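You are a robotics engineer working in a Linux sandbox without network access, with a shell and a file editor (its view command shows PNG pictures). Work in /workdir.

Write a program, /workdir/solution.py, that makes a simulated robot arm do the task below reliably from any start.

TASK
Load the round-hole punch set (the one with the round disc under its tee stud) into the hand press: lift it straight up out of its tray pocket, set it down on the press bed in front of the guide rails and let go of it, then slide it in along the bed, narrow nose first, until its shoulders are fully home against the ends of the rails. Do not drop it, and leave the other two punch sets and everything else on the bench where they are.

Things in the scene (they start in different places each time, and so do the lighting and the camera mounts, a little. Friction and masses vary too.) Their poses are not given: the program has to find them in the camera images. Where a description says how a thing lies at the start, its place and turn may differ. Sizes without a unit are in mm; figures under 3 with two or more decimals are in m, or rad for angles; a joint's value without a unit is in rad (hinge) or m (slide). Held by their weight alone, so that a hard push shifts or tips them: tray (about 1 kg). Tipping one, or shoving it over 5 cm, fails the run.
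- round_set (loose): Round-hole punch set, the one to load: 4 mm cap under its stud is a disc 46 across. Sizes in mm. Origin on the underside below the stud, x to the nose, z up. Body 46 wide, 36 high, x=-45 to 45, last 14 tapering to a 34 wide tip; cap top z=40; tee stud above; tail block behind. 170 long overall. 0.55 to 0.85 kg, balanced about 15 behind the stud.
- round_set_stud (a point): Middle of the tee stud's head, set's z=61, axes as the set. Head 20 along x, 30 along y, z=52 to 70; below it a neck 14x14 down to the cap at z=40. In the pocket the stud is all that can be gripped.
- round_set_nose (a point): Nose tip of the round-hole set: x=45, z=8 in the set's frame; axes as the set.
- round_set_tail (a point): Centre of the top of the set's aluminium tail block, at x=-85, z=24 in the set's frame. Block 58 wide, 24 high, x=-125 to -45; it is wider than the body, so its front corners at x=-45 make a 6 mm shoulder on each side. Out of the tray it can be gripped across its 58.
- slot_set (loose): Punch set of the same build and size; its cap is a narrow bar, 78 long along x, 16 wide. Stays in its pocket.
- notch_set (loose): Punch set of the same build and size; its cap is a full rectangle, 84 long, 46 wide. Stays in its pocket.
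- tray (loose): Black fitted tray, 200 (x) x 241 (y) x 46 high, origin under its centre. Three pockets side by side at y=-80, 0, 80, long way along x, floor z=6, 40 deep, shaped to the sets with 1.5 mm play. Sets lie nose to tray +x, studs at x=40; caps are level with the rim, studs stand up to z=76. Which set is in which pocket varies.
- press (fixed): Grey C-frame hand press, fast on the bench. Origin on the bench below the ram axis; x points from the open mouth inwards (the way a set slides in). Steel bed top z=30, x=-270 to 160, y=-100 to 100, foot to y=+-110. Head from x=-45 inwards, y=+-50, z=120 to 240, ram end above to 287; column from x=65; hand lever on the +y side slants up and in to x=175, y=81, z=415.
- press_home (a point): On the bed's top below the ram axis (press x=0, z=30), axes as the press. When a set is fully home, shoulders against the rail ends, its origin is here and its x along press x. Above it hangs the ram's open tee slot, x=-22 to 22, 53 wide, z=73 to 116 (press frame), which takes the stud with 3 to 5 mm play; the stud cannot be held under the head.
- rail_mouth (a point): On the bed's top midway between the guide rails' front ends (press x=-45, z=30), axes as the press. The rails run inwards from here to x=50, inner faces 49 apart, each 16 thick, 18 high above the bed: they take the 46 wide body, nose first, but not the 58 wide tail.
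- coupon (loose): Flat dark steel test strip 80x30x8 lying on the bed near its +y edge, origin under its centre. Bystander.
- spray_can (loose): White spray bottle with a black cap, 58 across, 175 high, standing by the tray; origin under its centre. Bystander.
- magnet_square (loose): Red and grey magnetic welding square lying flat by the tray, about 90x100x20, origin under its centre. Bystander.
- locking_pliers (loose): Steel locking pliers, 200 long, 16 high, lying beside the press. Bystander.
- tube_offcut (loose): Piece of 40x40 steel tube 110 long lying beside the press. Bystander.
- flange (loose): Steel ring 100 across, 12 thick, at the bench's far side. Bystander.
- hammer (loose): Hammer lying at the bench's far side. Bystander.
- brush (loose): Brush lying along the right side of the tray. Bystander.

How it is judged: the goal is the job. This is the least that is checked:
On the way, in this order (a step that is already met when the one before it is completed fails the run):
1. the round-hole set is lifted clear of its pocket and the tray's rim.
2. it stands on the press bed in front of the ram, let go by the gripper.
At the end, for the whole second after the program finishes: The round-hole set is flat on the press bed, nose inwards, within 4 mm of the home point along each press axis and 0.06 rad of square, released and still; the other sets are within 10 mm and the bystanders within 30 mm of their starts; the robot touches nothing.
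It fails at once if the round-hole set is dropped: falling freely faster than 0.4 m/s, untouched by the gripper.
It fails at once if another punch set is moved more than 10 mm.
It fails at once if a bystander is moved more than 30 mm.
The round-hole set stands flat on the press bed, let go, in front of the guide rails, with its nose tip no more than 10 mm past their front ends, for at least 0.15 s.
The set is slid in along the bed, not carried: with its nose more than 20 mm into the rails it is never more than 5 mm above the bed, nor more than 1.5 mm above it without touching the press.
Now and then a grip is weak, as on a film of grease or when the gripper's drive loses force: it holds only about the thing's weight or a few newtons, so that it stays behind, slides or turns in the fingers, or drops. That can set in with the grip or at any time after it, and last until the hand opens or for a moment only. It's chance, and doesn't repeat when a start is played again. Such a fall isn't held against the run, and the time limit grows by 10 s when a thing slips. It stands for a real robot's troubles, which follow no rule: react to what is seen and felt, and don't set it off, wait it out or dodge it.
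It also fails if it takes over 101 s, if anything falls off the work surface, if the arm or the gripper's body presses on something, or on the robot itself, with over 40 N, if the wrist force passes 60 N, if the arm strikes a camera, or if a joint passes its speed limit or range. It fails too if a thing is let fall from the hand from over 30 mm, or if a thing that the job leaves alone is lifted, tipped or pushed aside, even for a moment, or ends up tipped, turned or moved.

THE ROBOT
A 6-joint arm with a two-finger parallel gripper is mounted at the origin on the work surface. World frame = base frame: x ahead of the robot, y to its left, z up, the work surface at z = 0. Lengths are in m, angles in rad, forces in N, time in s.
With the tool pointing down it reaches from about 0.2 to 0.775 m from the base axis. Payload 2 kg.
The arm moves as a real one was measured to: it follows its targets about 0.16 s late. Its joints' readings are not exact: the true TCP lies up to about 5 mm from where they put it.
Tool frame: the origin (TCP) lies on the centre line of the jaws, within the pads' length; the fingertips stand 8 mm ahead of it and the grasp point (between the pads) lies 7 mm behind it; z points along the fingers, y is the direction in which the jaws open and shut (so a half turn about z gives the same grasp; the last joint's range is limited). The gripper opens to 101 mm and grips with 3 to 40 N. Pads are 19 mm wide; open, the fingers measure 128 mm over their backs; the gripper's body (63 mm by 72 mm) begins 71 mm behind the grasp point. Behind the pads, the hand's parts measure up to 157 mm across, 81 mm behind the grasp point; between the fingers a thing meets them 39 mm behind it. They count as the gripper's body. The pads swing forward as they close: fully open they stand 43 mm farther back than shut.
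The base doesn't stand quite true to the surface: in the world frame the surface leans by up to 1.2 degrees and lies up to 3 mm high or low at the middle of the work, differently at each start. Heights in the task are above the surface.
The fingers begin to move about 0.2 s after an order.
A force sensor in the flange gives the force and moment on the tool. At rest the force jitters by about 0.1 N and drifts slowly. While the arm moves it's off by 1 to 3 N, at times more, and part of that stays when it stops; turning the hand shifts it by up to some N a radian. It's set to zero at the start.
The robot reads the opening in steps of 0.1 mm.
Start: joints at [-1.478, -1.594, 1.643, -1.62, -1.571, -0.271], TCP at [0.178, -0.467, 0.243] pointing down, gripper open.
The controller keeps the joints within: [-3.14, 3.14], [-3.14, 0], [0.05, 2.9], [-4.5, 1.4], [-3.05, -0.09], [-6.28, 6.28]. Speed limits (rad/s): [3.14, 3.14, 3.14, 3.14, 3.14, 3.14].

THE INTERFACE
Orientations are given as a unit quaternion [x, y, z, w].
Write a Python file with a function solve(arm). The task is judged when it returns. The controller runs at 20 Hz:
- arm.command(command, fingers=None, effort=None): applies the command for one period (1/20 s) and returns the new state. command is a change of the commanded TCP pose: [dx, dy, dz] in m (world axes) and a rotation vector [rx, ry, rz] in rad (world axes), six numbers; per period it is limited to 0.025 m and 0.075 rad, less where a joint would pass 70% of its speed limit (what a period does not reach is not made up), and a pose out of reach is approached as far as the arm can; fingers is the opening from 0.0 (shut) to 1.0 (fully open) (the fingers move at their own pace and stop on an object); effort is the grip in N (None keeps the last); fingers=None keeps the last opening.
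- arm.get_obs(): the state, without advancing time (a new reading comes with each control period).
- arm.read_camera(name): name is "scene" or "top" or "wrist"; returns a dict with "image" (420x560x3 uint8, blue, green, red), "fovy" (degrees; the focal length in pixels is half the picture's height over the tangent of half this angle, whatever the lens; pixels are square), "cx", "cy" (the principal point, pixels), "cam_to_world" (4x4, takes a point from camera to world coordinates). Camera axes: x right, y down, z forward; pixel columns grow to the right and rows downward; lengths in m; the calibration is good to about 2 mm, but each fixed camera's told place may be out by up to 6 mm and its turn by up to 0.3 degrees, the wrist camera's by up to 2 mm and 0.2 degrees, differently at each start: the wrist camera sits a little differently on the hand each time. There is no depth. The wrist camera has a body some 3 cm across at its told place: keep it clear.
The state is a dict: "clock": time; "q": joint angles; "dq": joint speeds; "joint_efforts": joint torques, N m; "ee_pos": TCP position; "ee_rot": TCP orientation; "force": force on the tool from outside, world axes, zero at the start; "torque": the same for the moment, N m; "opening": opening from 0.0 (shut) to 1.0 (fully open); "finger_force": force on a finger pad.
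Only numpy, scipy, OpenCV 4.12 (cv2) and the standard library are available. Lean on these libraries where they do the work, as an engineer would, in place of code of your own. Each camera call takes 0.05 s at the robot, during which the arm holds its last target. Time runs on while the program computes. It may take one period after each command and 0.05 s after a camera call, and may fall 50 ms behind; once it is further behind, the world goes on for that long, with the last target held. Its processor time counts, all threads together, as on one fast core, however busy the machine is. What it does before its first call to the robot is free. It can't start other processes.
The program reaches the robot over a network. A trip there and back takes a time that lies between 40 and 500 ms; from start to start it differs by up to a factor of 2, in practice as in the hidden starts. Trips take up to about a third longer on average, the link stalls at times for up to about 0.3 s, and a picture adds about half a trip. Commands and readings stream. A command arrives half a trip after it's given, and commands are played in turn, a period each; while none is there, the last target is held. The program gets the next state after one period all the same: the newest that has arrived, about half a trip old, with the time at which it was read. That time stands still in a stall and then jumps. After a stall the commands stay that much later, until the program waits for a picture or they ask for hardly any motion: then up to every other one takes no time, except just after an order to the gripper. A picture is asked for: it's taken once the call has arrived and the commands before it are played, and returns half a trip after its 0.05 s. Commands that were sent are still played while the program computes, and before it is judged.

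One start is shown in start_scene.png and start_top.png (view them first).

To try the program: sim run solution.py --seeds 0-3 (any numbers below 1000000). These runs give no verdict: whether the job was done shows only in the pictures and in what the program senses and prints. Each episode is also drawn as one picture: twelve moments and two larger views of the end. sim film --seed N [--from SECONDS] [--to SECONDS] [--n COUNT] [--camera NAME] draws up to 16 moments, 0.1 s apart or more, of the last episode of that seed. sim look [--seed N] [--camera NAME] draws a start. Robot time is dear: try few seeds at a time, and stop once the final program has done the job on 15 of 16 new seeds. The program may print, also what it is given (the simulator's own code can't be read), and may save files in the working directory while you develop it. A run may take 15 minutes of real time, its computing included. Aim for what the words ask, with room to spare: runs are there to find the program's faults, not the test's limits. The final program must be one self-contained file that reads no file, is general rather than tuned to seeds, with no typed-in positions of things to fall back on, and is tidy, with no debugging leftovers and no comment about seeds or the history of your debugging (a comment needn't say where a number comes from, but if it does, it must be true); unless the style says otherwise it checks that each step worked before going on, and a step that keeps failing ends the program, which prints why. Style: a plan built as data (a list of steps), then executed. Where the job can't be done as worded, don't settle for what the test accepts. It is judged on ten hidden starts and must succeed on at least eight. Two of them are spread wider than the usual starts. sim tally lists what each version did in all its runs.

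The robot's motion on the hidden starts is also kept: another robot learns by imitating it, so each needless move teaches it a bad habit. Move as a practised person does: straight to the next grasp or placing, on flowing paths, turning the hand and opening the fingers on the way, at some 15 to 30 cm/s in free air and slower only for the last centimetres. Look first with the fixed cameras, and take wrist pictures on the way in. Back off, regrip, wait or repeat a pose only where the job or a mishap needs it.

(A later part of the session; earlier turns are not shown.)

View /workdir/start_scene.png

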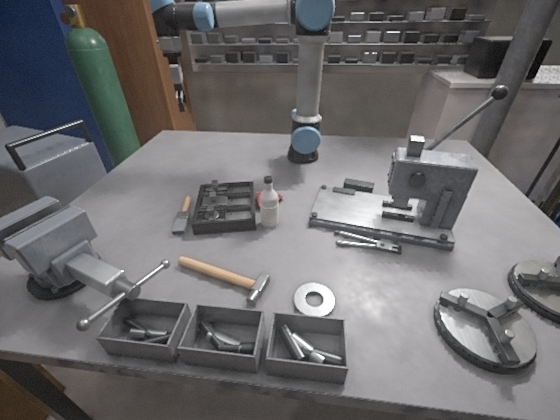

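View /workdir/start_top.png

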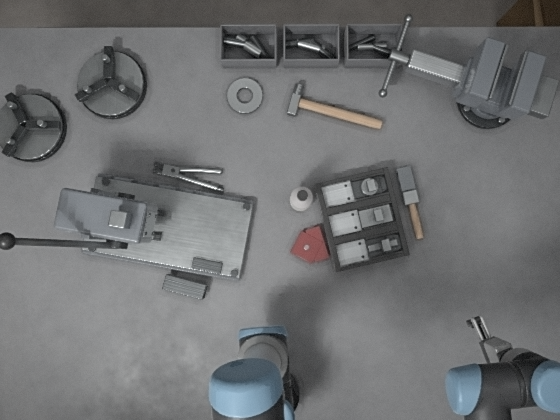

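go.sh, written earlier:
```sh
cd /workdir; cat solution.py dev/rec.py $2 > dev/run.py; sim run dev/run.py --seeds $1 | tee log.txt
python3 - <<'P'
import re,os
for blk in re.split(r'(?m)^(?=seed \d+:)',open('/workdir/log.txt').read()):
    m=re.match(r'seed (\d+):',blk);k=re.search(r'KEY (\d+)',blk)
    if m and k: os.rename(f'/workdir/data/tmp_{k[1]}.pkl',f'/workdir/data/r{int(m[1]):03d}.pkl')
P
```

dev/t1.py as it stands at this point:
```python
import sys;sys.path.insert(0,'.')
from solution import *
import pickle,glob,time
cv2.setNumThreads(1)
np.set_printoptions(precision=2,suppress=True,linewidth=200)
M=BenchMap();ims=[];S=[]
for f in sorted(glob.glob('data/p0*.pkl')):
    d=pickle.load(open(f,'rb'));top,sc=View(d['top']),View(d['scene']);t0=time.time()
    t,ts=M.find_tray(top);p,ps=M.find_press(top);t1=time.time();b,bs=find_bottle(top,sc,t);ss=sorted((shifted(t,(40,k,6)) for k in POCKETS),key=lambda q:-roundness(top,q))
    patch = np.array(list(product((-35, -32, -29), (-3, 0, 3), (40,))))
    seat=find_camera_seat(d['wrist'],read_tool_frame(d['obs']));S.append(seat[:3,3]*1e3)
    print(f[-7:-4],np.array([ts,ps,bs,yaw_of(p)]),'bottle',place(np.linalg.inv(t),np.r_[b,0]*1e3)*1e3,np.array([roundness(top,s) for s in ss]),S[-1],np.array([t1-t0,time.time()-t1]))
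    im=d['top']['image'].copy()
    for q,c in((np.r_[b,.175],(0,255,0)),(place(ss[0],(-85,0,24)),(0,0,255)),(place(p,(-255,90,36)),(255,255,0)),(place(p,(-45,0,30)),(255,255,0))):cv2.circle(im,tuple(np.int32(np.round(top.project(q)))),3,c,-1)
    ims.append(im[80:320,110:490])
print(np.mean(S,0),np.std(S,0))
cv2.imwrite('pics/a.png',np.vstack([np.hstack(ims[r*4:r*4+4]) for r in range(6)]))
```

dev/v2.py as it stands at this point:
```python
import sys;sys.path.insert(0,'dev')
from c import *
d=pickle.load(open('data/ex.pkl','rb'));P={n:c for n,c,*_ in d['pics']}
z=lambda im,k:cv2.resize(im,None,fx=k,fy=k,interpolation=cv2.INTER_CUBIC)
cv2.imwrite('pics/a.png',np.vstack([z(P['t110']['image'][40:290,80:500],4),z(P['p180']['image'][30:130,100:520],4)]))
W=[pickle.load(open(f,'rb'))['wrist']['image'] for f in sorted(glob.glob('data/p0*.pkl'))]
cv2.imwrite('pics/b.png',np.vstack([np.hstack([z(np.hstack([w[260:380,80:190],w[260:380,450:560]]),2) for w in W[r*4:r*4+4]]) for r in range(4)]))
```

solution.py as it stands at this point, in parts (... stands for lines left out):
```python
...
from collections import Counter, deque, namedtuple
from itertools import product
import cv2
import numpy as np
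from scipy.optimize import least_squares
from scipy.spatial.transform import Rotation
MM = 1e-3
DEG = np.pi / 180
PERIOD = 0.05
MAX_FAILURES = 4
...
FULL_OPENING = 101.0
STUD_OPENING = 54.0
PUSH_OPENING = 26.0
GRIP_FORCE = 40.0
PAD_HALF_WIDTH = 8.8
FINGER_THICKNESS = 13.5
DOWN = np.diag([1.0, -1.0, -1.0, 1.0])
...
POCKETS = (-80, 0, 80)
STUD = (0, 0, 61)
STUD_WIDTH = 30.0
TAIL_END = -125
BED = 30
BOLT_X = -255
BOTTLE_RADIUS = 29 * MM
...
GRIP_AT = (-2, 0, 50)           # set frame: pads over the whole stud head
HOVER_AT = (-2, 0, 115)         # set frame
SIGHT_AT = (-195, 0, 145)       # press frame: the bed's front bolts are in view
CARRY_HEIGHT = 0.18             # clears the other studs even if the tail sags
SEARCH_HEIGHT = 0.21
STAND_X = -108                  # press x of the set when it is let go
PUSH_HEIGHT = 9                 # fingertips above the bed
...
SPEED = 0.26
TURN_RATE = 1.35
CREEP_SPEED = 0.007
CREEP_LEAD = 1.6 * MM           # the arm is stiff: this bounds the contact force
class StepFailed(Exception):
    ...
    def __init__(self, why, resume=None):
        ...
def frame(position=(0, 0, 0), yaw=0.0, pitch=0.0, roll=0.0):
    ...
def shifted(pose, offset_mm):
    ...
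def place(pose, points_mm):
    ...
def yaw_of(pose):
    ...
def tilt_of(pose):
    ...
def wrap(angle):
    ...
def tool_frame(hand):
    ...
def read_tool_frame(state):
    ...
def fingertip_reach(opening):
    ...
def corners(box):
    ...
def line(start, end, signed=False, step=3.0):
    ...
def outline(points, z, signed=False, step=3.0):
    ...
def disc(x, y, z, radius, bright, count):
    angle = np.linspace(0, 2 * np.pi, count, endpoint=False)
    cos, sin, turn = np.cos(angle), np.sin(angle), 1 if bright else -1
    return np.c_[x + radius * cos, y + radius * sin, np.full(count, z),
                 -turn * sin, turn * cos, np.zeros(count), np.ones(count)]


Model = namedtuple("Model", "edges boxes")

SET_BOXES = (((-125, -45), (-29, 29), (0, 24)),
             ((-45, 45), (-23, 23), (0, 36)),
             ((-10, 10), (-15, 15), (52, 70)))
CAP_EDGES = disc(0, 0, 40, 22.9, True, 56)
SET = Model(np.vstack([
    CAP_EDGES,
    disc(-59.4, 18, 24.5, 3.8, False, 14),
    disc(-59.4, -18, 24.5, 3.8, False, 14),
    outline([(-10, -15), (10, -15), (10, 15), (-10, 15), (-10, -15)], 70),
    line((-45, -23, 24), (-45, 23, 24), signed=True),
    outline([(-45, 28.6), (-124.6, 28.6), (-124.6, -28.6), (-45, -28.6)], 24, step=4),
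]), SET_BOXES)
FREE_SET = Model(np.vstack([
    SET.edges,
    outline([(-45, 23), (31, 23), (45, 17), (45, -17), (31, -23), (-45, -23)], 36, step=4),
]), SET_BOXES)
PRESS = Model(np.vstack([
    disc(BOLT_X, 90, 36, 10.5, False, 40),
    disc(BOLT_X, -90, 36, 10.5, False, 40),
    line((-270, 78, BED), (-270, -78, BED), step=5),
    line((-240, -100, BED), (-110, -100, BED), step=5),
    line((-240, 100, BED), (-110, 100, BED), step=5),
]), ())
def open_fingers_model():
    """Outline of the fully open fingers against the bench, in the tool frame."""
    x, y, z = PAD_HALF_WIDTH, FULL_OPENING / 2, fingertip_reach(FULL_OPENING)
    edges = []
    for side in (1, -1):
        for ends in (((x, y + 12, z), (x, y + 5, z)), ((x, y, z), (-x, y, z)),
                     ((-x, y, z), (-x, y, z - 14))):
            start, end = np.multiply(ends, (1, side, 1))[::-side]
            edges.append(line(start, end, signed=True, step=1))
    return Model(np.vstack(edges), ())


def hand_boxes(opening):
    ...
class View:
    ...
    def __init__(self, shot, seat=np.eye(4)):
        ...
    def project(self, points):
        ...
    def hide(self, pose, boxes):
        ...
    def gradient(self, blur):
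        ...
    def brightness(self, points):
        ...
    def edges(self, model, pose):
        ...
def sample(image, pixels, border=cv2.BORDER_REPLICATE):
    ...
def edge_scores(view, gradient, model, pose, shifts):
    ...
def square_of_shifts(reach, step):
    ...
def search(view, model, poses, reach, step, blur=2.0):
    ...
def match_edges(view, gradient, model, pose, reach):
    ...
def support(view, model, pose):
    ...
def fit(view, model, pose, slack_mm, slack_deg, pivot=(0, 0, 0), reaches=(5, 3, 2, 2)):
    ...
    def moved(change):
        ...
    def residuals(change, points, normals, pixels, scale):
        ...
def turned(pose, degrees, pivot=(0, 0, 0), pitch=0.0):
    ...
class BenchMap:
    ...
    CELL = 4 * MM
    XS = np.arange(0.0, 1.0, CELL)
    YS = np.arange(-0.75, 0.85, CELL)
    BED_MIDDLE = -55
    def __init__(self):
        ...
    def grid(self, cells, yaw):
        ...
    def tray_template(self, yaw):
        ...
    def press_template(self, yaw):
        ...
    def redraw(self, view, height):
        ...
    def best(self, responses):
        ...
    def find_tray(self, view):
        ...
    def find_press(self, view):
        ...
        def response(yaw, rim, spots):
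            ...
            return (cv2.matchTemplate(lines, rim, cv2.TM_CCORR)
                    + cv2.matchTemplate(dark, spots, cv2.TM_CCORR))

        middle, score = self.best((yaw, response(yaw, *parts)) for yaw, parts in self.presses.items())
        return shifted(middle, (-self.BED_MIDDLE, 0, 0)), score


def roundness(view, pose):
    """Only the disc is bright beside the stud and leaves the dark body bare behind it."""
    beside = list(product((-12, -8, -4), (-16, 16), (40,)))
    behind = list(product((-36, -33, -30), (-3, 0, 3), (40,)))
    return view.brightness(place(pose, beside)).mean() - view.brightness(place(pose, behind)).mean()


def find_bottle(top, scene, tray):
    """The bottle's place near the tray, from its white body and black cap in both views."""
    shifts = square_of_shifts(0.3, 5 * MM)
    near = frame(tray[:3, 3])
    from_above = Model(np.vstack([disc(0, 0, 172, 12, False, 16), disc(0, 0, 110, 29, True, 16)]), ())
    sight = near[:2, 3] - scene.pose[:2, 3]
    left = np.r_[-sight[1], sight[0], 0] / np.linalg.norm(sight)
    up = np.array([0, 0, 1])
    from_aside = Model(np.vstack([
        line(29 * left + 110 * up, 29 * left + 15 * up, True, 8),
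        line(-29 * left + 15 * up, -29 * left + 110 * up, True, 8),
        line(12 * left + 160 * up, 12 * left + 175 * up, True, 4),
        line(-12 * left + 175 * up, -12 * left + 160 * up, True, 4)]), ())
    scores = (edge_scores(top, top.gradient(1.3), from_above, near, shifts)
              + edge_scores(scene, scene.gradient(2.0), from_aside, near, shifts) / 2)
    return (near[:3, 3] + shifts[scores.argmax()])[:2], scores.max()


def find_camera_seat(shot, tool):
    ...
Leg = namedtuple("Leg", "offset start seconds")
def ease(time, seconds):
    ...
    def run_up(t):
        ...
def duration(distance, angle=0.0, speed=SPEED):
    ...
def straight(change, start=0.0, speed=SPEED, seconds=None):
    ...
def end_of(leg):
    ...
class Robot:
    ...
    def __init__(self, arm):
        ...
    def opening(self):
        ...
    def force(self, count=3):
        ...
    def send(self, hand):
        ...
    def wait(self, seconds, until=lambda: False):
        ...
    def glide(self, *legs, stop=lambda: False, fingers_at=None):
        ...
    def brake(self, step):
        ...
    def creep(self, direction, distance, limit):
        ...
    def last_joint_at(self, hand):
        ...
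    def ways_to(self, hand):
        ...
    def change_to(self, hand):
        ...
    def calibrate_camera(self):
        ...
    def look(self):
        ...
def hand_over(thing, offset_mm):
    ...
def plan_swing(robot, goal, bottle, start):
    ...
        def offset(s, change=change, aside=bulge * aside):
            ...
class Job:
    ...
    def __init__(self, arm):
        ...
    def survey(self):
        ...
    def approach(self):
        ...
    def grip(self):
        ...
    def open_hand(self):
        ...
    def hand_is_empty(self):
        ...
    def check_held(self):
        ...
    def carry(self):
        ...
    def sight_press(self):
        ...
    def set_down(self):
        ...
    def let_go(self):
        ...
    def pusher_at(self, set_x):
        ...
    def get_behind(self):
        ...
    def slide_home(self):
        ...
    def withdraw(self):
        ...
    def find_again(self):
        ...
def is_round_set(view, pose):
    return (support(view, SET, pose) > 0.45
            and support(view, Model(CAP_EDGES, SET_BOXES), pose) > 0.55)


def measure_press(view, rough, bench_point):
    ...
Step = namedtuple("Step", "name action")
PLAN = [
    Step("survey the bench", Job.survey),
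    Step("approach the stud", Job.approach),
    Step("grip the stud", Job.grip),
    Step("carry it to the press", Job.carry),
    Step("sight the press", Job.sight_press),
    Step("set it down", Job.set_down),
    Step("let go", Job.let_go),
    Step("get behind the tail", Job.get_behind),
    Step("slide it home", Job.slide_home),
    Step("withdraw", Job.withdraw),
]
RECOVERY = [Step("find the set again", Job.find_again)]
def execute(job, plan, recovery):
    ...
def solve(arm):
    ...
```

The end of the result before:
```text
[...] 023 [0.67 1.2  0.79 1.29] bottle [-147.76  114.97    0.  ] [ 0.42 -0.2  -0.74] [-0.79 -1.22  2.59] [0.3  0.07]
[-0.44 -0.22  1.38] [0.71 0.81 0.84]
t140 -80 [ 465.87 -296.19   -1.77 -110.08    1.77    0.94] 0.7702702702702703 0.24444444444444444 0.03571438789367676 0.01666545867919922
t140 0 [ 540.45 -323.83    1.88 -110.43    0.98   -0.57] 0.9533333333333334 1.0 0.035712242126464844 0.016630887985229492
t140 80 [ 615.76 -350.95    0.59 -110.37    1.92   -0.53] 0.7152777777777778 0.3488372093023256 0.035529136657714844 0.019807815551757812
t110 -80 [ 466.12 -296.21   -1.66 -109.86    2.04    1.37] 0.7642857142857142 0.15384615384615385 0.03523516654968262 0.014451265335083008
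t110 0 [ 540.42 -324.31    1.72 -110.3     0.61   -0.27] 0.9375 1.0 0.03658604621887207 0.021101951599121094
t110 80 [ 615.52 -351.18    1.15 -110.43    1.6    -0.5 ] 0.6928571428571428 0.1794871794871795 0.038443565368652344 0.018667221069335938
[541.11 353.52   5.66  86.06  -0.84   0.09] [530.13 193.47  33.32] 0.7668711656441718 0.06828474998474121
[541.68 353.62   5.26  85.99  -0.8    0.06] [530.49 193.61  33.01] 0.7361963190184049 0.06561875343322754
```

```bash
cd /workdir; python3 - <<'E'
s=open('solution.py').read()
s=s.replace("x, y, z = PAD_HALF_WIDTH, FULL_OPENING / 2, fingertip_reach(FULL_OPENING)","x, y, z = PAD_HALF_WIDTH, FULL_OPENING / 2 + 0.5, fingertip_reach(FULL_OPENING)")
a=s.index('def roundness');b=s.index('def find_bottle')
s=s[:a]+'''def roundness(view, pose):
    """Only the disc has a curved edge, and leaves the dark body bare behind the stud."""
    curve = edge_scores(view, view.gradient(0.8), CAP, pose, square_of_shifts(5 * MM, MM)).max()
    behind = list(product((-36, -33, -30), (-3, 0, 3), (40,)))
    return curve - view.brightness(place(pose, behind)).mean() / 2


'''+s[b:]
s=s.replace("CAP_EDGES = disc(0, 0, 40, 22.9, True, 56)","CAP = Model(disc(0, 0, 40, 22.9, True, 56), SET_BOXES)").replace("    CAP_EDGES,\n","    CAP.edges,\n")
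s=s.replace('''    return (support(view, SET, pose) > 0.45
            and support(view, Model(CAP_EDGES, SET_BOXES), pose) > 0.55)''','''    return support(view, SET, pose) > 0.45 and support(view, CAP, pose) > 0.55''')
open('solution.py','w').write(s)
E
sed -i 's/np.array(\[roundness(top,s) for s in ss\])/np.array([roundness(top,s)-roundness(top,ss[0]) for s in ss])/' dev/t1.py; python3 dev/t1.py | cut -c1-4,62-110; bash dev/go.sh 2
```

```text
000 0.   -0.75 -0.91] [-1.07 -1.06 -0.16] [0.34 0.11]
001 0.   -0.75 -0.78] [ 0.66 -0.53 -0.38] [0.31 0.09]
002 0.   -0.96 -1.04] [-1.06 -2.07 -0.9 ] [0.31 0.1 ]
003 0.   -0.98 -1.13] [-0.78 -0.69  0.48] [0.32 0.09]
004 0.   -0.85 -0.99] [-0.6   1.06 -1.52] [0.33 0.11]
005 0.   -0.86 -1.14] [-1.04  1.56 -1.24] [0.33 0.09]
006 0.   -0.79 -0.88] [-1.17 -0.15  0.93] [0.33 0.09]
007 0.   -0.83 -0.84] [-0.09 -0.59  0.25] [0.33 0.1 ]
008 0.   -1.02 -1.19] [ 0.06 -1.42 -0.05] [0.33 0.09]
009 0.   -0.85 -0.95] [-1.4   0.1  -0.52] [0.33 0.11]
010 0.   -0.81 -0.91] [ 0.59 -0.57 -1.6 ] [0.33 0.09]
011 0.   -0.95 -1.03] [-1.25 -1.02 -1.03] [0.34 0.11]
012 0.   -0.69 -0.74] [-0.49 -0.54  0.79] [0.34 0.11]
013 0.   -0.84 -0.91] [-1.81 -1.02  0.45] [0.35 0.09]
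014 0.   -0.97 -1.11] [-1.18 -1.52 -0.28] [0.35 0.1 ]
015 0.   -0.91 -1.03] [ 1.13 -0.57  1.02] [0.35 0.11]
016 0.   -0.72 -0.84] [-0.34 -1.14 -0.32] [0.36 0.11]
017 0.   -0.82 -1.03] [-0.15  0.86  0.77] [0.34 0.11]
018 0.   -1.07 -1.14] [-0.85 -1.22  0.64] [0.34 0.1 ]
019 0.   -0.69 -0.82] [ 0.45 -1.28 -1.  ] [0.35 0.1 ]
020 0.   -0.87 -0.95] [-0.69  0.12  0.7 ] [0.36 0.1 ]
021 0.   -0.76 -0.8 ] [-0.8  -0.1   0.34] [0.36 0.09]
022 0.   -0.83 -1.  ] [-1.02 -1.03 -1.23] [0.34 0.09]
023 0.   -0.8  -0.83] [-0.92 -1.61  1.11] [0.34 0.09]
[-0.
seed 2: ran (24.04 s, 0.64 s of it while the program computed)
  peaks (forces smoothed over 0.04 s; joint_speed as a share of its limit): {'wrist_N': 14.19, 'joint_speed': 0.59}
  printed:
    The round-hole set is home.
    KEY 983318 survey@0.0 approach@4.3 grip@6.1 carry@9.8 sight@10.3 set@13.2 let@14.3 get@15.9 slide@20.6 withdraw@21.8
seed 2 drawn, picture: /workdir/pics/film_28_2.png
1 run
```

View /workdir/pics/film_28_2.png

```bash
cd /workdir; cat > dev/an.py <<'E'
import sys;sys.path.insert(0,'.')
from solution import *
import pickle
np.set_printoptions(precision=1,suppress=True,linewidth=220)
sh=lambda T:np.r_[T[:3,3]*1e3,Rotation.from_matrix(T[:3,:3]).as_euler('ZYX',degrees=True)]
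def load(n):return pickle.load(open('data/r%03d.pkl'%n,'rb'))
def trace(d,steps,k=1):
    for st,h,o in d['log'][::k]:
        if any(st.startswith(s) for s in steps):print(st[:8],'%.2f'%o['clock'],h[:3]*1e3,'%.0f'%(h[3]/DEG),(o['ee_pos']-h[:3])*1e3,o['force'],'op %.1f ff %.1f q6 %.2f'%(o['opening']*101,o['finger_force'],o['q'][5]))
def draw(im,v,m,p,c):
    pts,_,_=v.edges(m,p)
    for u in v.project(place(p,pts)):
        if 0<=u[0]<559 and 0<=u[1]<419 and v.clear[int(u[1]),int(u[0])]>0:im[int(round(u[1])),int(round(u[0]))]=c
def pics(d,pr=True):
    out=[]
    for name,t,k,pre,post in d['ev']:
        st,n,c,o=d['pics'][k-1]
        if st!=name or n!='wrist' or name.startswith('survey'):continue
        v=View(c,d['seat']);tool=c['cam_to_world']@np.linalg.inv(d['cam']);v.hide(tool,hand_boxes(o['opening']*101));im=c['image'].copy()
        if name.startswith('sight'):
            s=tool@post['held'];draw(im,v,FREE_SET,s,(0,0,255));a=support(v,FREE_SET,s);v.hide(s,SET_BOXES);draw(im,v,PRESS,post['press'],(0,255,0))
            if pr:print('  sight: held',sh(DOWN@frame(yaw=np.pi)@post['held']),'sup %.2f %.2f'%(a,support(v,PRESS,post['press'])),'rough err',sh(np.linalg.inv(post['press'])@pre['press']))
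        else:
            s=post['set'];draw(im,v,FREE_SET,s,(0,0,255))
            if pr:print('  '+name[:8],sh(np.linalg.inv(pre['press'] if name.startswith('let') else pre['set'])@s),'sup %.2f %.2f'%(support(v,SET,s),support(v,CAP,s)))
        cv2.putText(im,name,(5,410),0,.6,(0,255,255));out.append(im)
    return out
def summary(d):
    P=d['ev'][-1][4]['press']
    for st in('grip','carry','set it','get','slide'):
        L=[o for s,h,o in d['log'] if s.startswith(st)]
        if L:F=np.array([o['force'] for o in L]);print('  ',st,'F0',F[0],'min',F.min(0),'max',F.max(0),'ff min %.0f'%min(o['finger_force'] for o in L),end=';' if st in('grip','set it') else '\n')
    L=[o for s,h,o in d['log'] if s.startswith('slide')]
    if L:print('   stop, set x by vision %.1f'%((np.linalg.inv(P)@np.r_[L[-1]['ee_pos'],1])[0]*1e3+125+PAD_HALF_WIDTH))
if __name__=='__main__':
    rows=[]
    for n in sys.argv[1:]:
        d=load(int(n));print('seed',n);o=pics(d);summary(d);rows+=o+[np.zeros_like(o[0])]*(-len(o)%3)
    cv2.imwrite('pics/a.png',np.vstack([np.hstack(rows[i:i+3]) for i in range(0,len(rows),3)]))
E
python3 dev/an.py 2; python3 -c "
import sys;sys.path.insert(0,'dev')
from an import *
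trace(load(2),['grip','carry','set','let','get','slide','with'],2)"
```

View /workdir/pics/a.png

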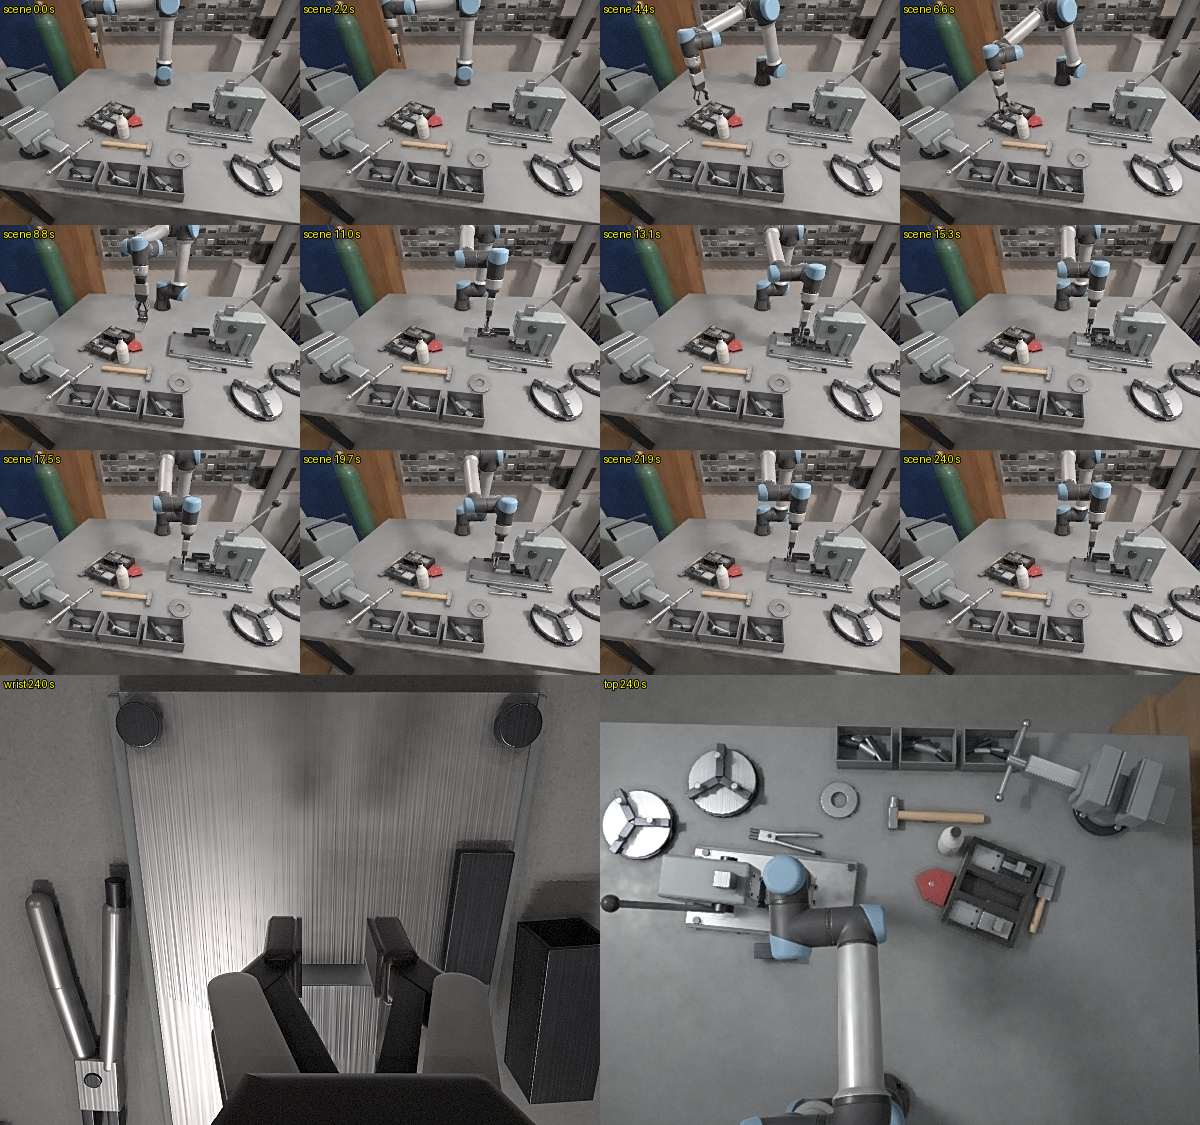

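```text
seed 2
  approach [-3.6 -1.9 -2.   1.6  0.5 -0.7] sup 0.97 1.00
  sight: held [  0.8  -0.6 -50.7   0.2   2.2  -0.7] sup 0.86 0.68 rough err [-3.2 -5.9 -6.5  0.   0.7 -0. ]
  let go [-109.3   -0.5   30.     0.1    0.6   -0.6] sup 0.91 0.77
   grip F0 [-1.4  2.2  0.5] min [-5.   1.5 -0.5] max [-1.3  3.9  7.2] ff min 0;   carry F0 [-3.2  2.5  4.2] min [-3.2 -1.4 -9.2] max [1.1 2.9 4.2] ff min 37
   set it F0 [-0.5 -1.3 -8.3] min [-2.5 -2.8 -8.4] max [0.1 0.3 5.5] ff min 37;   get F0 [-0.2 -0.8 -0. ] min [-1.4 -2.1 -0.7] max [0.4 1.1 1. ] ff min 0
   slide F0 [ 0.2 -1.5  0.5] min [ -3.8 -13.6  -0.4] max [ 0.3 -0.6  5. ] ff min 0
   stop, set x by vision -0.7
grip the 4.43 [ 541.8 -325.2  121. ] 68 [-0.1 -0.   0. ] [-1.4  2.2  0.5] op 54.0 ff 0.0 q6 -1.94
grip the 4.55 [ 541.8 -325.   120.6] 68 [-0.1 -0.2  0.4] [-1.3  2.3  0.6] op 54.0 ff 0.0 q6 -1.94
grip the 4.63 [ 542.  -323.9  118. ] 69 [-0.2 -1.3  3. ] [-1.4  2.4  0.5] op 54.0 ff 0.0 q6 -1.94
grip the 4.74 [ 542.1 -322.8  111.8] 69 [-0.3 -2.4  9.1] [-1.5  2.3  0.6] op 54.0 ff 0.0 q6 -1.94
grip the 4.83 [ 542.1 -322.5  101.9] 70 [-0.3 -2.6 18.7] [-1.5  2.6  0.4] op 54.0 ff 0.0 q6 -1.94
grip the 4.95 [ 542.  -322.3   89.6] 70 [ 0.  -1.9 28.7] [-2.3  2.   0.4] op 54.0 ff 0.0 q6 -1.95
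grip the 5.02 [ 541.9 -322.2   76.8] 70 [ 0.2 -1.5 38.4] [-2.3  2.8  0. ] op 54.0 ff 0.0 q6 -1.96
grip the 5.15 [ 541.8 -322.    65.9] 70 [ 0.4 -0.8 39.8] [-2.4  1.5  0.7] op 54.0 ff 0.0 q6 -1.96
grip the 5.25 [ 541.7 -321.9   58.5] 70 [ 0.4 -0.7 36.6] [-1.7  2.3  0.3] op 54.0 ff 0.0 q6 -1.96
grip the 5.32 [ 541.7 -321.9   54.9] 70 [ 0.4 -0.6 32.2] [-1.9  2.3 -0.4] op 54.0 ff 0.0 q6 -1.96
grip the 5.44 [ 541.7 -321.9   54. ] 70 [ 0.2 -0.3 18.6] [-2.6  2.6  0.1] op 54.0 ff 0.0 q6 -1.96
grip the 5.54 [ 541.7 -321.9   54. ] 70 [ 0.  -0.1  9.5] [-3.   2.   0.3] op 54.0 ff 0.0 q6 -1.96
grip the 5.65 [ 541.7 -321.9   54. ] 70 [-0.  -0.   3.6] [-2.1  2.4 -0.2] op 54.0 ff 0.0 q6 -1.96
grip the 5.75 [ 541.7 -321.9   54. ] 70 [-0.1  0.   1.1] [-2.1  1.5  0.3] op 54.0 ff 0.0 q6 -1.96
grip the 5.83 [ 541.7 -321.9   54. ] 70 [-0.   0.   0.4] [-2.1  1.8  1. ] op 54.0 ff 0.0 q6 -1.96
grip the 5.95 [ 541.7 -321.9   54. ] 70 [-0.  -0.   0.1] [-2.4  2.1  0.5] op 48.9 ff 0.0 q6 -1.96
grip the 6.03 [ 541.7 -321.9   54. ] 70 [-0.  0.  0.] [-2.4  2.3  0.7] op 38.4 ff 0.0 q6 -1.96
grip the 6.14 [ 541.7 -321.9   54. ] 70 [ 0.1 -0.1  0.3] [-3.4  2.7  2.3] op 29.1 ff 38.1 q6 -1.96
carry it 6.23 [ 541.7 -321.9   54. ] 70 [ 0.1 -0.1  0.2] [-3.   2.4  3.9] op 29.1 ff 38.3 q6 -1.96
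carry it 6.35 [ 541.7 -321.9   55.3] 70 [ 0.1 -0.1 -1. ] [-3.1  2.6  4.1] op 29.1 ff 38.3 q6 -1.96
carry it 6.44 [ 541.7 -321.9   59.6] 70 [ 0.1 -0.1 -5.3] [-3.1  2.5  4.1] op 29.1 ff 38.3 q6 -1.96
carry it 6.55 [ 541.7 -321.9   68.1] 70 [  0.1  -0.1 -13.8] [-1.9  1.6  1.2] op 29.1 ff 38.0 q6 -1.96
carry it 6.64 [ 541.7 -321.9   80.8] 70 [ -0.2   0.2 -26.2] [-2.3  2.4 -6.9] op 29.1 ff 37.0 q6 -1.96
carry it 6.74 [ 541.7 -321.9   96.5] 70 [ -0.5   0.5 -39.6] [-1.2  2.5 -8.6] op 29.1 ff 37.1 q6 -1.96
carry it 6.84 [ 541.7 -321.9  113.5] 70 [ -0.5   0.5 -50.3] [-1.6  2.3 -8.7] op 29.1 ff 37.1 q6 -1.96
carry it 6.93 [ 541.7 -321.9  130.5] 70 [ -0.5   0.4 -58.1] [-2.1  2.4 -8.2] op 29.1 ff 37.1 q6 -1.96
carry it 7.05 [ 541.7 -321.9  147. ] 70 [ -0.4   0.3 -58.5] [-2.2  2.4 -8.6] op 29.1 ff 37.2 q6 -1.96
carry it 7.15 [ 541.7 -321.9  161.2] 70 [ -0.3   0.2 -56.7] [-1.2  2.2 -7.5] op 29.1 ff 37.2 q6 -1.96
carry it 7.22 [ 541.3 -321.2  171.5] 69 [  0.2  -0.4 -55.9] [-1.8  2.4 -8.3] op 29.1 ff 37.2 q6 -1.96
carry it 7.34 [ 539.  -317.5  177.4] 68 [  2.5  -4.2 -41.1] [-3.2  2.8 -8.2] op 29.1 ff 37.2 q6 -1.96
carry it 7.44 [ 533.9 -308.7  179.7] 65 [  7.7 -13.1 -28.2] [-2.2  1.6 -7.5] op 29.1 ff 37.1 q6 -1.96
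carry it 7.55 [ 525.8 -294.2  180. ] 60 [ 15.4 -27.  -15.4] [-2.1  1.5 -6.9] op 29.1 ff 37.1 q6 -1.96
carry it 7.62 [ 515.8 -274.8  180. ] 53 [ 24.5 -44.9  -9.6] [-1.6  0.7 -6.8] op 29.1 ff 37.2 q6 -1.95
carry it 7.72 [ 505.7 -252.9  180. ] 46 [ 31.4 -61.7  -4.2] [-1.1  0.9 -8. ] op 29.1 ff 37.2 q6 -1.92
carry it 7.85 [ 496.6 -230.5  180. ] 38 [ 32.3 -69.4  -1.5] [-2.5  0.3 -8. ] op 29.1 ff 37.2 q6 -1.82
carry it 7.92 [ 488.7 -208.1  180. ] 30 [ 34.5 -81.1  -1. ] [-1.4  0.9 -7.5] op 29.1 ff 37.2 q6 -1.75
carry it 8.03 [ 482.1 -185.7  180. ] 22 [ 30.8 -82.4  -0.6] [-2.   1.8 -7.3] op 29.1 ff 37.2 q6 -1.61
carry it 8.15 [ 476.8 -163.2  180. ] 15 [ 24.5 -77.8  -0.5] [-1.   0.7 -7.2] op 29.1 ff 37.2 q6 -1.42
carry it 8.23 [ 472.7 -140.8  180. ] 7 [ 21.5 -81.8  -0.4] [-1.7  2.2 -7.2] op 29.1 ff 37.2 q6 -1.29
carry it 8.33 [ 469.9 -118.3  180. ] -1 [ 17.  -81.9  -0.4] [-0.8  1.9 -7.4] op 29.1 ff 37.2 q6 -1.13
carry it 8.45 [468.3 -95.8 180. ] -8 [ 11.7 -79.3  -0.5] [ 0.3  0.4 -8.2] op 29.1 ff 37.2 q6 -0.95
carry it 8.54 [468.  -73.3 180. ] -16 [  7.8 -81.8  -0.5] [ 0.3  1.7 -8.4] op 29.1 ff 37.2 q6 -0.80
carry it 8.65 [468.9 -50.7 180. ] -24 [  3.  -80.2  -0.5] [ 0.   1.1 -7.7] op 29.1 ff 37.2 q6 -0.61
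carry it 8.75 [471.  -28.2 180. ] -32 [ -1.5 -80.4  -0.6] [ 0.7  1.1 -9.1] op 29.1 ff 37.2 q6 -0.44
carry it 8.85 [474.5  -5.6 180. ] -39 [ -6.  -80.5  -0.6] [-0.9  1.  -7.2] op 29.1 ff 37.2 q6 -0.26
carry it 8.95 [479.1  17.  179.8] -47 [-10.4 -80.7  -0.3] [-1.2  0.9 -8.3] op 29.1 ff 37.2 q6 -0.08
carry it 9.04 [485.1  39.6 178.4] -55 [-15.1 -82.7   1. ] [-0.1  0.6 -7.3] op 29.1 ff 37.2 q6 0.08
carry it 9.14 [492.2  62.3 175.1] -63 [-19.7 -82.8   4.3] [ 0.6 -0.9 -8.3] op 29.1 ff 37.2 q6 0.27
carry it 9.25 [500.7  84.9 169.6] -70 [-23.9 -81.1   9.6] [ 0.6  1.  -7.9] op 29.1 ff 37.2 q6 0.47
carry it 9.34 [510.2 107.2 162.9] -78 [-28.7 -82.7  15.6] [ 0.7  0.8 -6.6] op 29.1 ff 37.2 q6 0.64
carry it 9.44 [519.5 126.7 156.1] -85 [-31.6 -79.7  20.2] [ 1.1 -0.3 -7.2] op 29.1 ff 37.3 q6 0.82
carry it 9.54 [527.  141.3 150.5] -90 [-31.6 -71.8  21.8] [ 0.4 -0.8 -8.4] op 29.1 ff 37.3 q6 1.01
carry it 9.62 [531.8 150.1 146.8] -93 [-29.9 -63.7  21.3] [-0.8 -0.8 -7.9] op 29.1 ff 37.3 q6 1.14
carry it 9.72 [533.9 153.7 145.3] -94 [-22.2 -44.3  15.9] [ 0.6 -1.  -8. ] op 29.1 ff 37.2 q6 1.33
carry it 9.84 [534.2 154.3 145. ] -94 [-12.9 -24.2   8.9] [ 0.  -0.5 -8.1] op 29.1 ff 37.2 q6 1.49
set it d 10.53 [534.2 154.4 145. ] -94 [-0.5 -0.1 -0.7] [-0.7 -1.3 -8. ] op 29.1 ff 37.2 q6 1.68
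set it d 10.62 [534.2 156.2 145. ] -94 [-0.5 -1.8 -0.7] [-0.6 -1.4 -7.9] op 29.1 ff 37.2 q6 1.68
set it d 10.71 [534.3 162.2 145. ] -94 [-0.5 -7.8 -0.7] [-0.3 -1.2 -8.1] op 29.1 ff 37.2 q6 1.68
set it d 10.82 [534.3 173.4 144.3] -94 [ -0.5 -18.9  -0. ] [-0.6 -1.6 -8.1] op 29.1 ff 37.2 q6 1.68
set it d 10.92 [534.3 188.8 142. ] -94 [ -0.6 -33.4   2.3] [-0.4 -2.1 -7.7] op 29.1 ff 37.2 q6 1.68
set it d 11.03 [534.4 205.9 137.4] -94 [ -0.6 -46.3   6.8] [-0.7 -2.4 -7.3] op 29.1 ff 37.1 q6 1.69
set it d 11.12 [534.4 221.3 130.6] -94 [ -0.5 -53.3  13.3] [-0.8 -1.6 -7. ] op 29.1 ff 37.1 q6 1.70
set it d 11.22 [534.4 232.6 122. ] -94 [ -0.4 -51.8  20.2] [-0.4 -2.2 -6.7] op 29.1 ff 37.1 q6 1.73
set it d 11.32 [534.4 238.5 112.9] -94 [ -0.3 -42.2  26. ] [-0.8 -1.4 -7.7] op 29.1 ff 37.2 q6 1.76
set it d 11.43 [534.5 240.3 104.4] -94 [ -0.3 -28.9  29.3] [-0.3 -0.2 -7.1] op 29.1 ff 37.2 q6 1.78
set it d 11.53 [534.5 240.4  97.6] -94 [ -0.3 -15.2  28.3] [-0.3 -0.1 -7.6] op 29.1 ff 37.2 q6 1.81
set it d 11.62 [534.5 240.4  93. ] -94 [-0.4 -7.7 25.8] [-0.2  0.3 -7.8] op 29.1 ff 37.2 q6 1.82
set it d 11.72 [534.5 240.4  90.6] -94 [-0.5 -2.4 18.8] [-0.1  0.1 -7. ] op 29.1 ff 37.2 q6 1.83
set it d 11.82 [534.5 240.4  90. ] -94 [-0.5 -0.8 11.7] [-0.5 -1.2 -7.7] op 29.1 ff 37.2 q6 1.83
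set it d 11.93 [534.5 240.4  90. ] -94 [-0.6 -0.3  5.8] [-0.5 -0.9 -7.3] op 29.1 ff 37.2 q6 1.84
set it d 12.03 [534.5 240.4  90. ] -94 [-0.6 -0.1  2.1] [ 0.  -1.  -8.1] op 29.1 ff 37.2 q6 1.84
set it d 12.12 [534.5 240.4  90. ] -94 [-0.6 -0.1  0.2] [-0.2 -0.7 -8.4] op 29.1 ff 37.2 q6 1.84
set it d 12.22 [534.5 240.4  89.3] -94 [-0.6 -0.1  0.2] [-0.1 -0.8 -7.6] op 29.1 ff 37.2 q6 1.84
set it d 12.32 [534.5 240.4  88.6] -94 [-0.6 -0.1  0.7] [-0.2 -0.8 -7.8] op 29.1 ff 37.2 q6 1.84
set it d 12.41 [534.5 240.4  87.9] -94 [-0.5 -0.1  1.4] [-0.3 -0.7 -7.7] op 29.1 ff 37.2 q6 1.84
set it d 12.53 [534.5 240.4  87.6] -94 [-0.5 -0.1  1.2] [ 0.  -1.1 -7.6] op 29.1 ff 37.2 q6 1.84
set it d 12.63 [534.5 240.4  87.3] -94 [-0.5 -0.1  0.9] [-0.5 -1.4 -7.5] op 29.1 ff 37.2 q6 1.84
set it d 12.72 [534.5 240.4  86.6] -94 [-0.5 -0.1  1. ] [ 0.  -1.3 -7.3] op 29.1 ff 37.2 q6 1.84
set it d 12.82 [534.5 240.4  86. ] -94 [-0.5 -0.1  1.2] [-0.9 -1.2 -5.4] op 29.1 ff 37.4 q6 1.84
set it d 12.93 [534.5 240.4  85.6] -94 [-0.4 -0.1  1.4] [-1.1 -1.7 -3.7] op 29.1 ff 37.6 q6 1.84
set it d 13.02 [534.5 240.4  85.4] -94 [-0.2 -0.1  1.3] [-1.3 -2.1 -1.1] op 29.1 ff 38.0 q6 1.84
set it d 13.12 [534.5 240.4  85.1] -94 [-0.  -0.   1.3] [-1.7 -2.4  2.6] op 29.1 ff 38.4 q6 1.84
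set it d 13.22 [534.5 240.4  84.8] -94 [ 0.1 -0.   1.4] [-2.5 -2.8  5.5] op 29.1 ff 38.8 q6 1.84
let go 13.33 [534.5 240.4  86.3] -94 [ 0.3 -0.  -0.2] [-2.9 -3.   7.5] op 29.1 ff 39.1 q6 1.84
let go 13.43 [534.5 240.4  86.3] -94 [ 0.4  0.  -0.3] [-3.5 -3.2  9.8] op 29.1 ff 39.3 q6 1.84
let go 13.53 [534.5 240.4  86.3] -94 [ 0.4  0.1 -0.3] [-1.9 -1.9  5.9] op 29.1 ff 39.0 q6 1.84
let go 13.63 [534.5 240.4  86.3] -94 [ 0.3  0.2 -0.1] [ 0.9 -0.6 -0.2] op 29.1 ff 38.1 q6 1.84
let go 13.72 [534.5 240.4  86.3] -94 [ 0.   0.1 -0.2] [-0.7 -0.9 -0.4] op 31.2 ff 0.0 q6 1.84
let go 13.83 [534.5 240.4  86.3] -94 [-0. -0. -0.] [-0.4 -1.   0.3] op 45.8 ff 0.0 q6 1.84
get behi 14.38 [534.5 240.4  86.4] -94 [ 0.  -0.  -0.1] [-0.3 -1.1 -0.2] op 54.0 ff 0.0 q6 1.84
get behi 14.46 [534.4 240.3  88.9] -94 [ 0.   0.1 -2.6] [-0.2 -0.8 -0.1] op 54.0 ff 0.0 q6 1.84
get behi 14.57 [534.3 238.1  93.6] -94 [ 0.2  2.3 -7.4] [-0.2 -1.1 -0.2] op 54.0 ff 0.0 q6 1.84
get behi 14.68 [533.7 230.5  96.1] -94 [ 0.7  9.9 -9.5] [-0.2 -0.9 -0.7] op 54.0 ff 0.0 q6 1.84
get behi 14.77 [532.7 215.7  96.3] -94 [ 1.7 24.4 -7.9] [-0.5 -0.2 -0.6] op 54.0 ff 0.0 q6 1.84
get behi 14.87 [531.2 194.4  96.3] -94 [ 3.1 44.1 -4.5] [-0.2 -0.4 -0. ] op 54.0 ff 0.0 q6 1.83
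get behi 14.96 [529.3 169.2  96.3] -94 [ 4.6 64.4 -1.9] [-0.9 -0.   0.2] op 54.0 ff 0.0 q6 1.82
get behi 15.07 [527.5 144.   96.3] -94 [ 5.7 77.2 -0.4] [-0.4  0.   0.1] op 54.0 ff 0.0 q6 1.80
get behi 15.16 [526.  122.5  96.2] -94 [ 6.3 85.3 -0.1] [-0.7  1.1 -0.2] op 54.0 ff 0.0 q6 1.78
get behi 15.26 [524.9 107.6  94.4] -94 [ 6.  78.9  1.9] [-1.4  0.3 -0.7] op 45.8 ff 0.0 q6 1.74
get behi 15.36 [524.4  99.8  88.5] -94 [ 4.9 62.5  7.8] [-1.1  0.6  0.4] op 33.1 ff 0.0 q6 1.70
get behi 15.47 [524.2  97.5  78.4] -94 [ 3.3 39.9 17.9] [-0.7 -1.1  1. ] op 26.0 ff 0.0 q6 1.65
get behi 15.57 [524.2  97.4  66.5] -94 [ 1.9 20.3 28.6] [-1.1 -0.9  0.5] op 26.0 ff 0.0 q6 1.61
get behi 15.67 [524.2  97.4  56.2] -94 [ 1.   9.4 35.4] [ 0.3 -0.7  0.8] op 26.0 ff 0.0 q6 1.59
get behi 15.76 [524.2  97.4  50. ] -94 [ 0.6  3.5 34.9] [-0.5 -0.   1. ] op 26.0 ff 0.0 q6 1.58
get behi 15.88 [524.2  97.4  48.1] -94 [ 0.3  0.8 24.8] [-0.5 -0.5  0.7] op 26.0 ff 0.0 q6 1.57
slide it 15.97 [524.2  97.4  48. ] -94 [ 0.1  0.2 15.2] [ 0.2 -1.5  0.5] op 26.0 ff 0.0 q6 1.57
slide it 16.07 [524.2  97.5  48. ] -94 [-0.1 -0.1  6.5] [-0.6 -0.6 -0.1] op 26.0 ff 0.0 q6 1.57
slide it 16.18 [524.3  98.5  48. ] -94 [-0.1 -1.1  2.2] [-0.2 -0.8  0.1] op 26.0 ff 0.0 q6 1.57
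slide it 16.27 [524.4 100.9  48. ] -94 [-0.3 -3.5  0.7] [ 0.2 -1.3 -0.2] op 26.0 ff 0.0 q6 1.57
slide it 16.37 [524.7 105.   48.1] -94 [-0.6 -7.5  0.1] [-0.  -1.1  0.2] op 26.0 ff 0.0 q6 1.57
slide it 16.48 [525.1 110.5  48.2] -94 [ -0.9 -12.4  -0.1] [ 0.3 -1.2 -0. ] op 26.0 ff 0.0 q6 1.57
slide it 16.56 [525.6 116.8  48.2] -94 [ -1.2 -17.4  -0.2] [-0.3 -1.2  0.4] op 26.0 ff 0.0 q6 1.58
slide it 16.65 [526.  123.3  48.3] -94 [ -1.5 -21.2  -0.3] [-0.3 -1.5  0. ] op 26.0 ff 0.0 q6 1.58
slide it 16.77 [526.5 129.8  48.4] -94 [ -1.6 -22.6  -0.3] [-0.9 -1.9  0.1] op 26.0 ff 0.0 q6 1.59
slide it 16.79 [526.9 136.3  48.5] -94 [ -2.  -27.8  -0.3] [-0.5 -1.8 -0.4] op 26.0 ff 0.0 q6 1.59
slide it 16.96 [527.4 142.8  48.6] -94 [ -1.7 -24.4  -0.3] [-0.1 -2.3 -0.1] op 26.0 ff 0.7 q6 1.61
slide it 17.06 [527.8 149.3  48.6] -94 [ -1.7 -24.7  -0.3] [-0.2 -1.7  0.4] op 26.0 ff 0.6 q6 1.62
slide it 17.18 [528.3 155.7  48.7] -94 [ -1.8 -26.4  -0.3] [-1.3 -3.6  0.3] op 26.0 ff 0.9 q6 1.63
slide it 17.27 [528.8 162.2  48.8] -94 [ -1.9 -28.2  -0.3] [-0.3 -2.8  0.5] op 26.0 ff 0.8 q6 1.64
slide it 17.38 [529.2 168.7  48.9] -94 [ -1.9 -28.2  -0.3] [-0.8 -2.3  0.7] op 26.0 ff 0.8 q6 1.65
slide it 17.47 [529.7 175.2  49. ] -94 [ -1.9 -28.8  -0.3] [-0.5 -3.  -0.2] op 26.0 ff 0.8 q6 1.67
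slide it 17.57 [530.1 181.7  49.1] -94 [ -1.9 -28.9  -0.3] [-0.4 -2.6  0.9] op 26.0 ff 0.8 q6 1.68
slide it 17.67 [530.6 188.2  49.1] -94 [ -1.9 -28.9  -0.3] [-1.1 -2.8  0.9] op 26.0 ff 0.8 q6 1.69
slide it 17.75 [531.1 194.6  49.2] -94 [ -2.  -30.   -0.3] [-0.8 -2.8  0.2] op 26.0 ff 0.8 q6 1.70
slide it 17.85 [531.5 201.   49.3] -94 [ -2.  -29.9  -0.3] [-0.6 -3.   1.8] op 26.0 ff 0.9 q6 1.71
slide it 17.98 [531.9 206.8  49.4] -94 [ -1.8 -27.5  -0.2] [-1.  -2.8  2.1] op 26.0 ff 0.9 q6 1.73
slide it 18.07 [532.2 211.2  49.4] -94 [ -1.6 -25.4  -0.2] [-0.7 -2.6  2.3] op 26.0 ff 0.9 q6 1.74
slide it 18.16 [532.4 213.9  49.5] -94 [ -1.4 -22.8  -0.1] [ 0.2 -3.2  2. ] op 26.0 ff 0.9 q6 1.75
slide it 18.26 [532.5 215.1  49.5] -94 [ -1.1 -17.6  -0.1] [-0.1 -2.4  2.5] op 26.0 ff 0.9 q6 1.76
slide it 18.37 [532.5 215.4  49.5] -94 [ -0.6 -11.4   0. ] [-1.  -2.5  2.3] op 26.0 ff 0.8 q6 1.77
slide it 18.48 [532.5 215.4  49.5] -94 [-0.3 -6.3  0.1] [-0.6 -2.4  1.5] op 26.0 ff 0.8 q6 1.78
slide it 18.57 [532.5 215.4  49.5] -94 [-0.1 -3.   0.1] [-0.5 -2.   1.1] op 26.0 ff 0.8 q6 1.79
slide it 18.68 [532.5 215.4  49.5] -94 [ 0.1 -1.2  0.2] [-0.1 -3.4  1.9] op 26.0 ff 0.8 q6 1.79
slide it 18.77 [532.5 215.7  49.5] -94 [ 0.1 -0.9  0.1] [-0.4 -2.5  1.6] op 26.0 ff 0.9 q6 1.79
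slide it 18.88 [532.6 216.4  49.5] -94 [ 0.1 -1.4  0.1] [-0.4 -2.7  1.8] op 26.0 ff 0.9 q6 1.79
slide it 18.97 [532.6 216.7  49.5] -94 [ 0.1 -1.5  0.1] [-0.3 -2.4  1.8] op 26.0 ff 0.9 q6 1.79
slide it 18.97 [532.6 216.7  49.5] -94 [ 0.1 -1.6  0.1] [-0.3 -2.4  1.8] op 26.0 ff 0.9 q6 1.79
slide it 19.16 [532.6 216.7  49.5] -94 [ 0.1 -0.9  0.2] [-0.7 -2.4  1.7] op 26.0 ff 0.9 q6 1.79
slide it 19.26 [532.6 217.1  49.5] -94 [ 0.1 -0.9  0.2] [-0.5 -2.7  1.8] op 26.0 ff 0.9 q6 1.79
slide it 19.35 [532.7 217.8  49.5] -94 [ 0.1 -1.5  0.1] [-0.4 -2.8  1.8] op 26.0 ff 0.9 q6 1.79
slide it 19.46 [532.7 217.9  49.5] -94 [ 0.1 -1.5  0.1] [-0.  -2.7  1.6] op 26.0 ff 0.9 q6 1.79
slide it 19.57 [532.7 218.1  49.5] -94 [ 0.1 -1.3  0.1] [-0.7 -2.5  1.5] op 26.0 ff 0.9 q6 1.79
slide it 19.67 [532.7 218.4  49.5] -94 [ 0.1 -1.1  0.1] [-0.6 -3.6  2.1] op 26.0 ff 1.3 q6 1.79
slide it 19.77 [532.8 218.9  49.5] -94 [ 0.1 -1.5  0.1] [-1.  -5.4  2.7] op 26.0 ff 2.2 q6 1.79
slide it 19.86 [532.8 218.9  49.5] -94 [ 0.1 -1.6  0.2] [-1.5 -6.4  2.8] op 26.0 ff 2.7 q6 1.79
slide it 19.97 [532.8 219.   49.5] -94 [ 0.1 -1.5  0.2] [-2.  -8.1  3.4] op 26.0 ff 3.7 q6 1.80
slide it 20.07 [532.8 219.   49.5] -94 [ 0.1 -1.5  0.2] [ -2.6 -10.7   4.2] op 26.0 ff 4.9 q6 1.80
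slide it 20.17 [532.8 219.1  49.5] -94 [ 0.1 -1.6  0.2] [ -3.2 -11.9   4.6] op 26.0 ff 5.4 q6 1.80
slide it 20.27 [532.8 219.2  49.5] -94 [ 0.1 -1.6  0.2] [ -3.3 -12.2   4.7] op 26.0 ff 5.7 q6 1.80
slide it 20.38 [532.8 219.2  49.5] -94 [ 0.1 -1.6  0.2] [ -3.4 -12.7   4.6] op 26.0 ff 5.9 q6 1.80
slide it 20.47 [532.8 219.2  49.5] -94 [ 0.1 -1.6  0.2] [ -3.6 -12.9   4.8] op 26.0 ff 6.1 q6 1.80
slide it 20.55 [532.8 219.2  49.5] -94 [ 0.1 -1.6  0.2] [ -3.6 -13.5   5. ] op 26.0 ff 6.3 q6 1.80
withdraw 20.68 [532.7 217.6  49.5] -94 [ 0.3 -0.   0.2] [ -3.7 -13.4   5. ] op 26.0 ff 6.4 q6 1.80
withdraw 20.77 [532.6 217.1  49.5] -94 [0.3 0.5 0.2] [ -3.9 -13.5   5.1] op 26.0 ff 6.4 q6 1.80
withdraw 20.87 [532.4 214.   49.5] -94 [0.5 3.6 0.2] [ -3.7 -13.9   5.2] op 26.0 ff 6.5 q6 1.80
withdraw 20.97 [531.9 207.2  50.1] -94 [ 1.  10.2 -0.4] [-1.7 -8.3  3. ] op 26.0 ff 3.6 q6 1.80
withdraw 21.06 [531.3 197.7  54.7] -94 [ 1.6 19.4 -5. ] [-0.  -1.8  0.7] op 26.0 ff 0.8 q6 1.79
withdraw 21.17 [530.6 188.2  64.9] -94 [  1.9  27.1 -15.4] [-1.  -0.6  0.2] op 26.0 ff 0.0 q6 1.79
withdraw 21.27 [530.1 181.4  79.1] -94 [  1.9  28.9 -29.1] [-0.6  0.3 -0.4] op 26.0 ff 0.0 q6 1.78
withdraw 21.38 [529.9 178.2  93.3] -94 [  1.6  23.6 -40. ] [-0.3  0.  -0.8] op 26.0 ff 0.0 q6 1.77
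withdraw 21.48 [529.9 177.7 103.6] -94 [  1.   15.1 -42.6] [-0.3 -1.  -0.3] op 26.0 ff 0.0 q6 1.75
withdraw 21.56 [529.9 177.7 108.3] -94 [  0.6   8.7 -37.6] [-0.4 -1.3 -0.7] op 26.0 ff 0.0 q6 1.74
withdraw 21.68 [529.9 177.7 109. ] -94 [  0.4   2.9 -22.8] [-0.8 -1.3  0.3] op 26.0 ff 0.0 q6 1.73
withdraw 21.77 [529.9 177.7 109. ] -94 [  0.3   0.9 -11.4] [-0.6 -1.5  0.3] op 26.0 ff 0.0 q6 1.72
```

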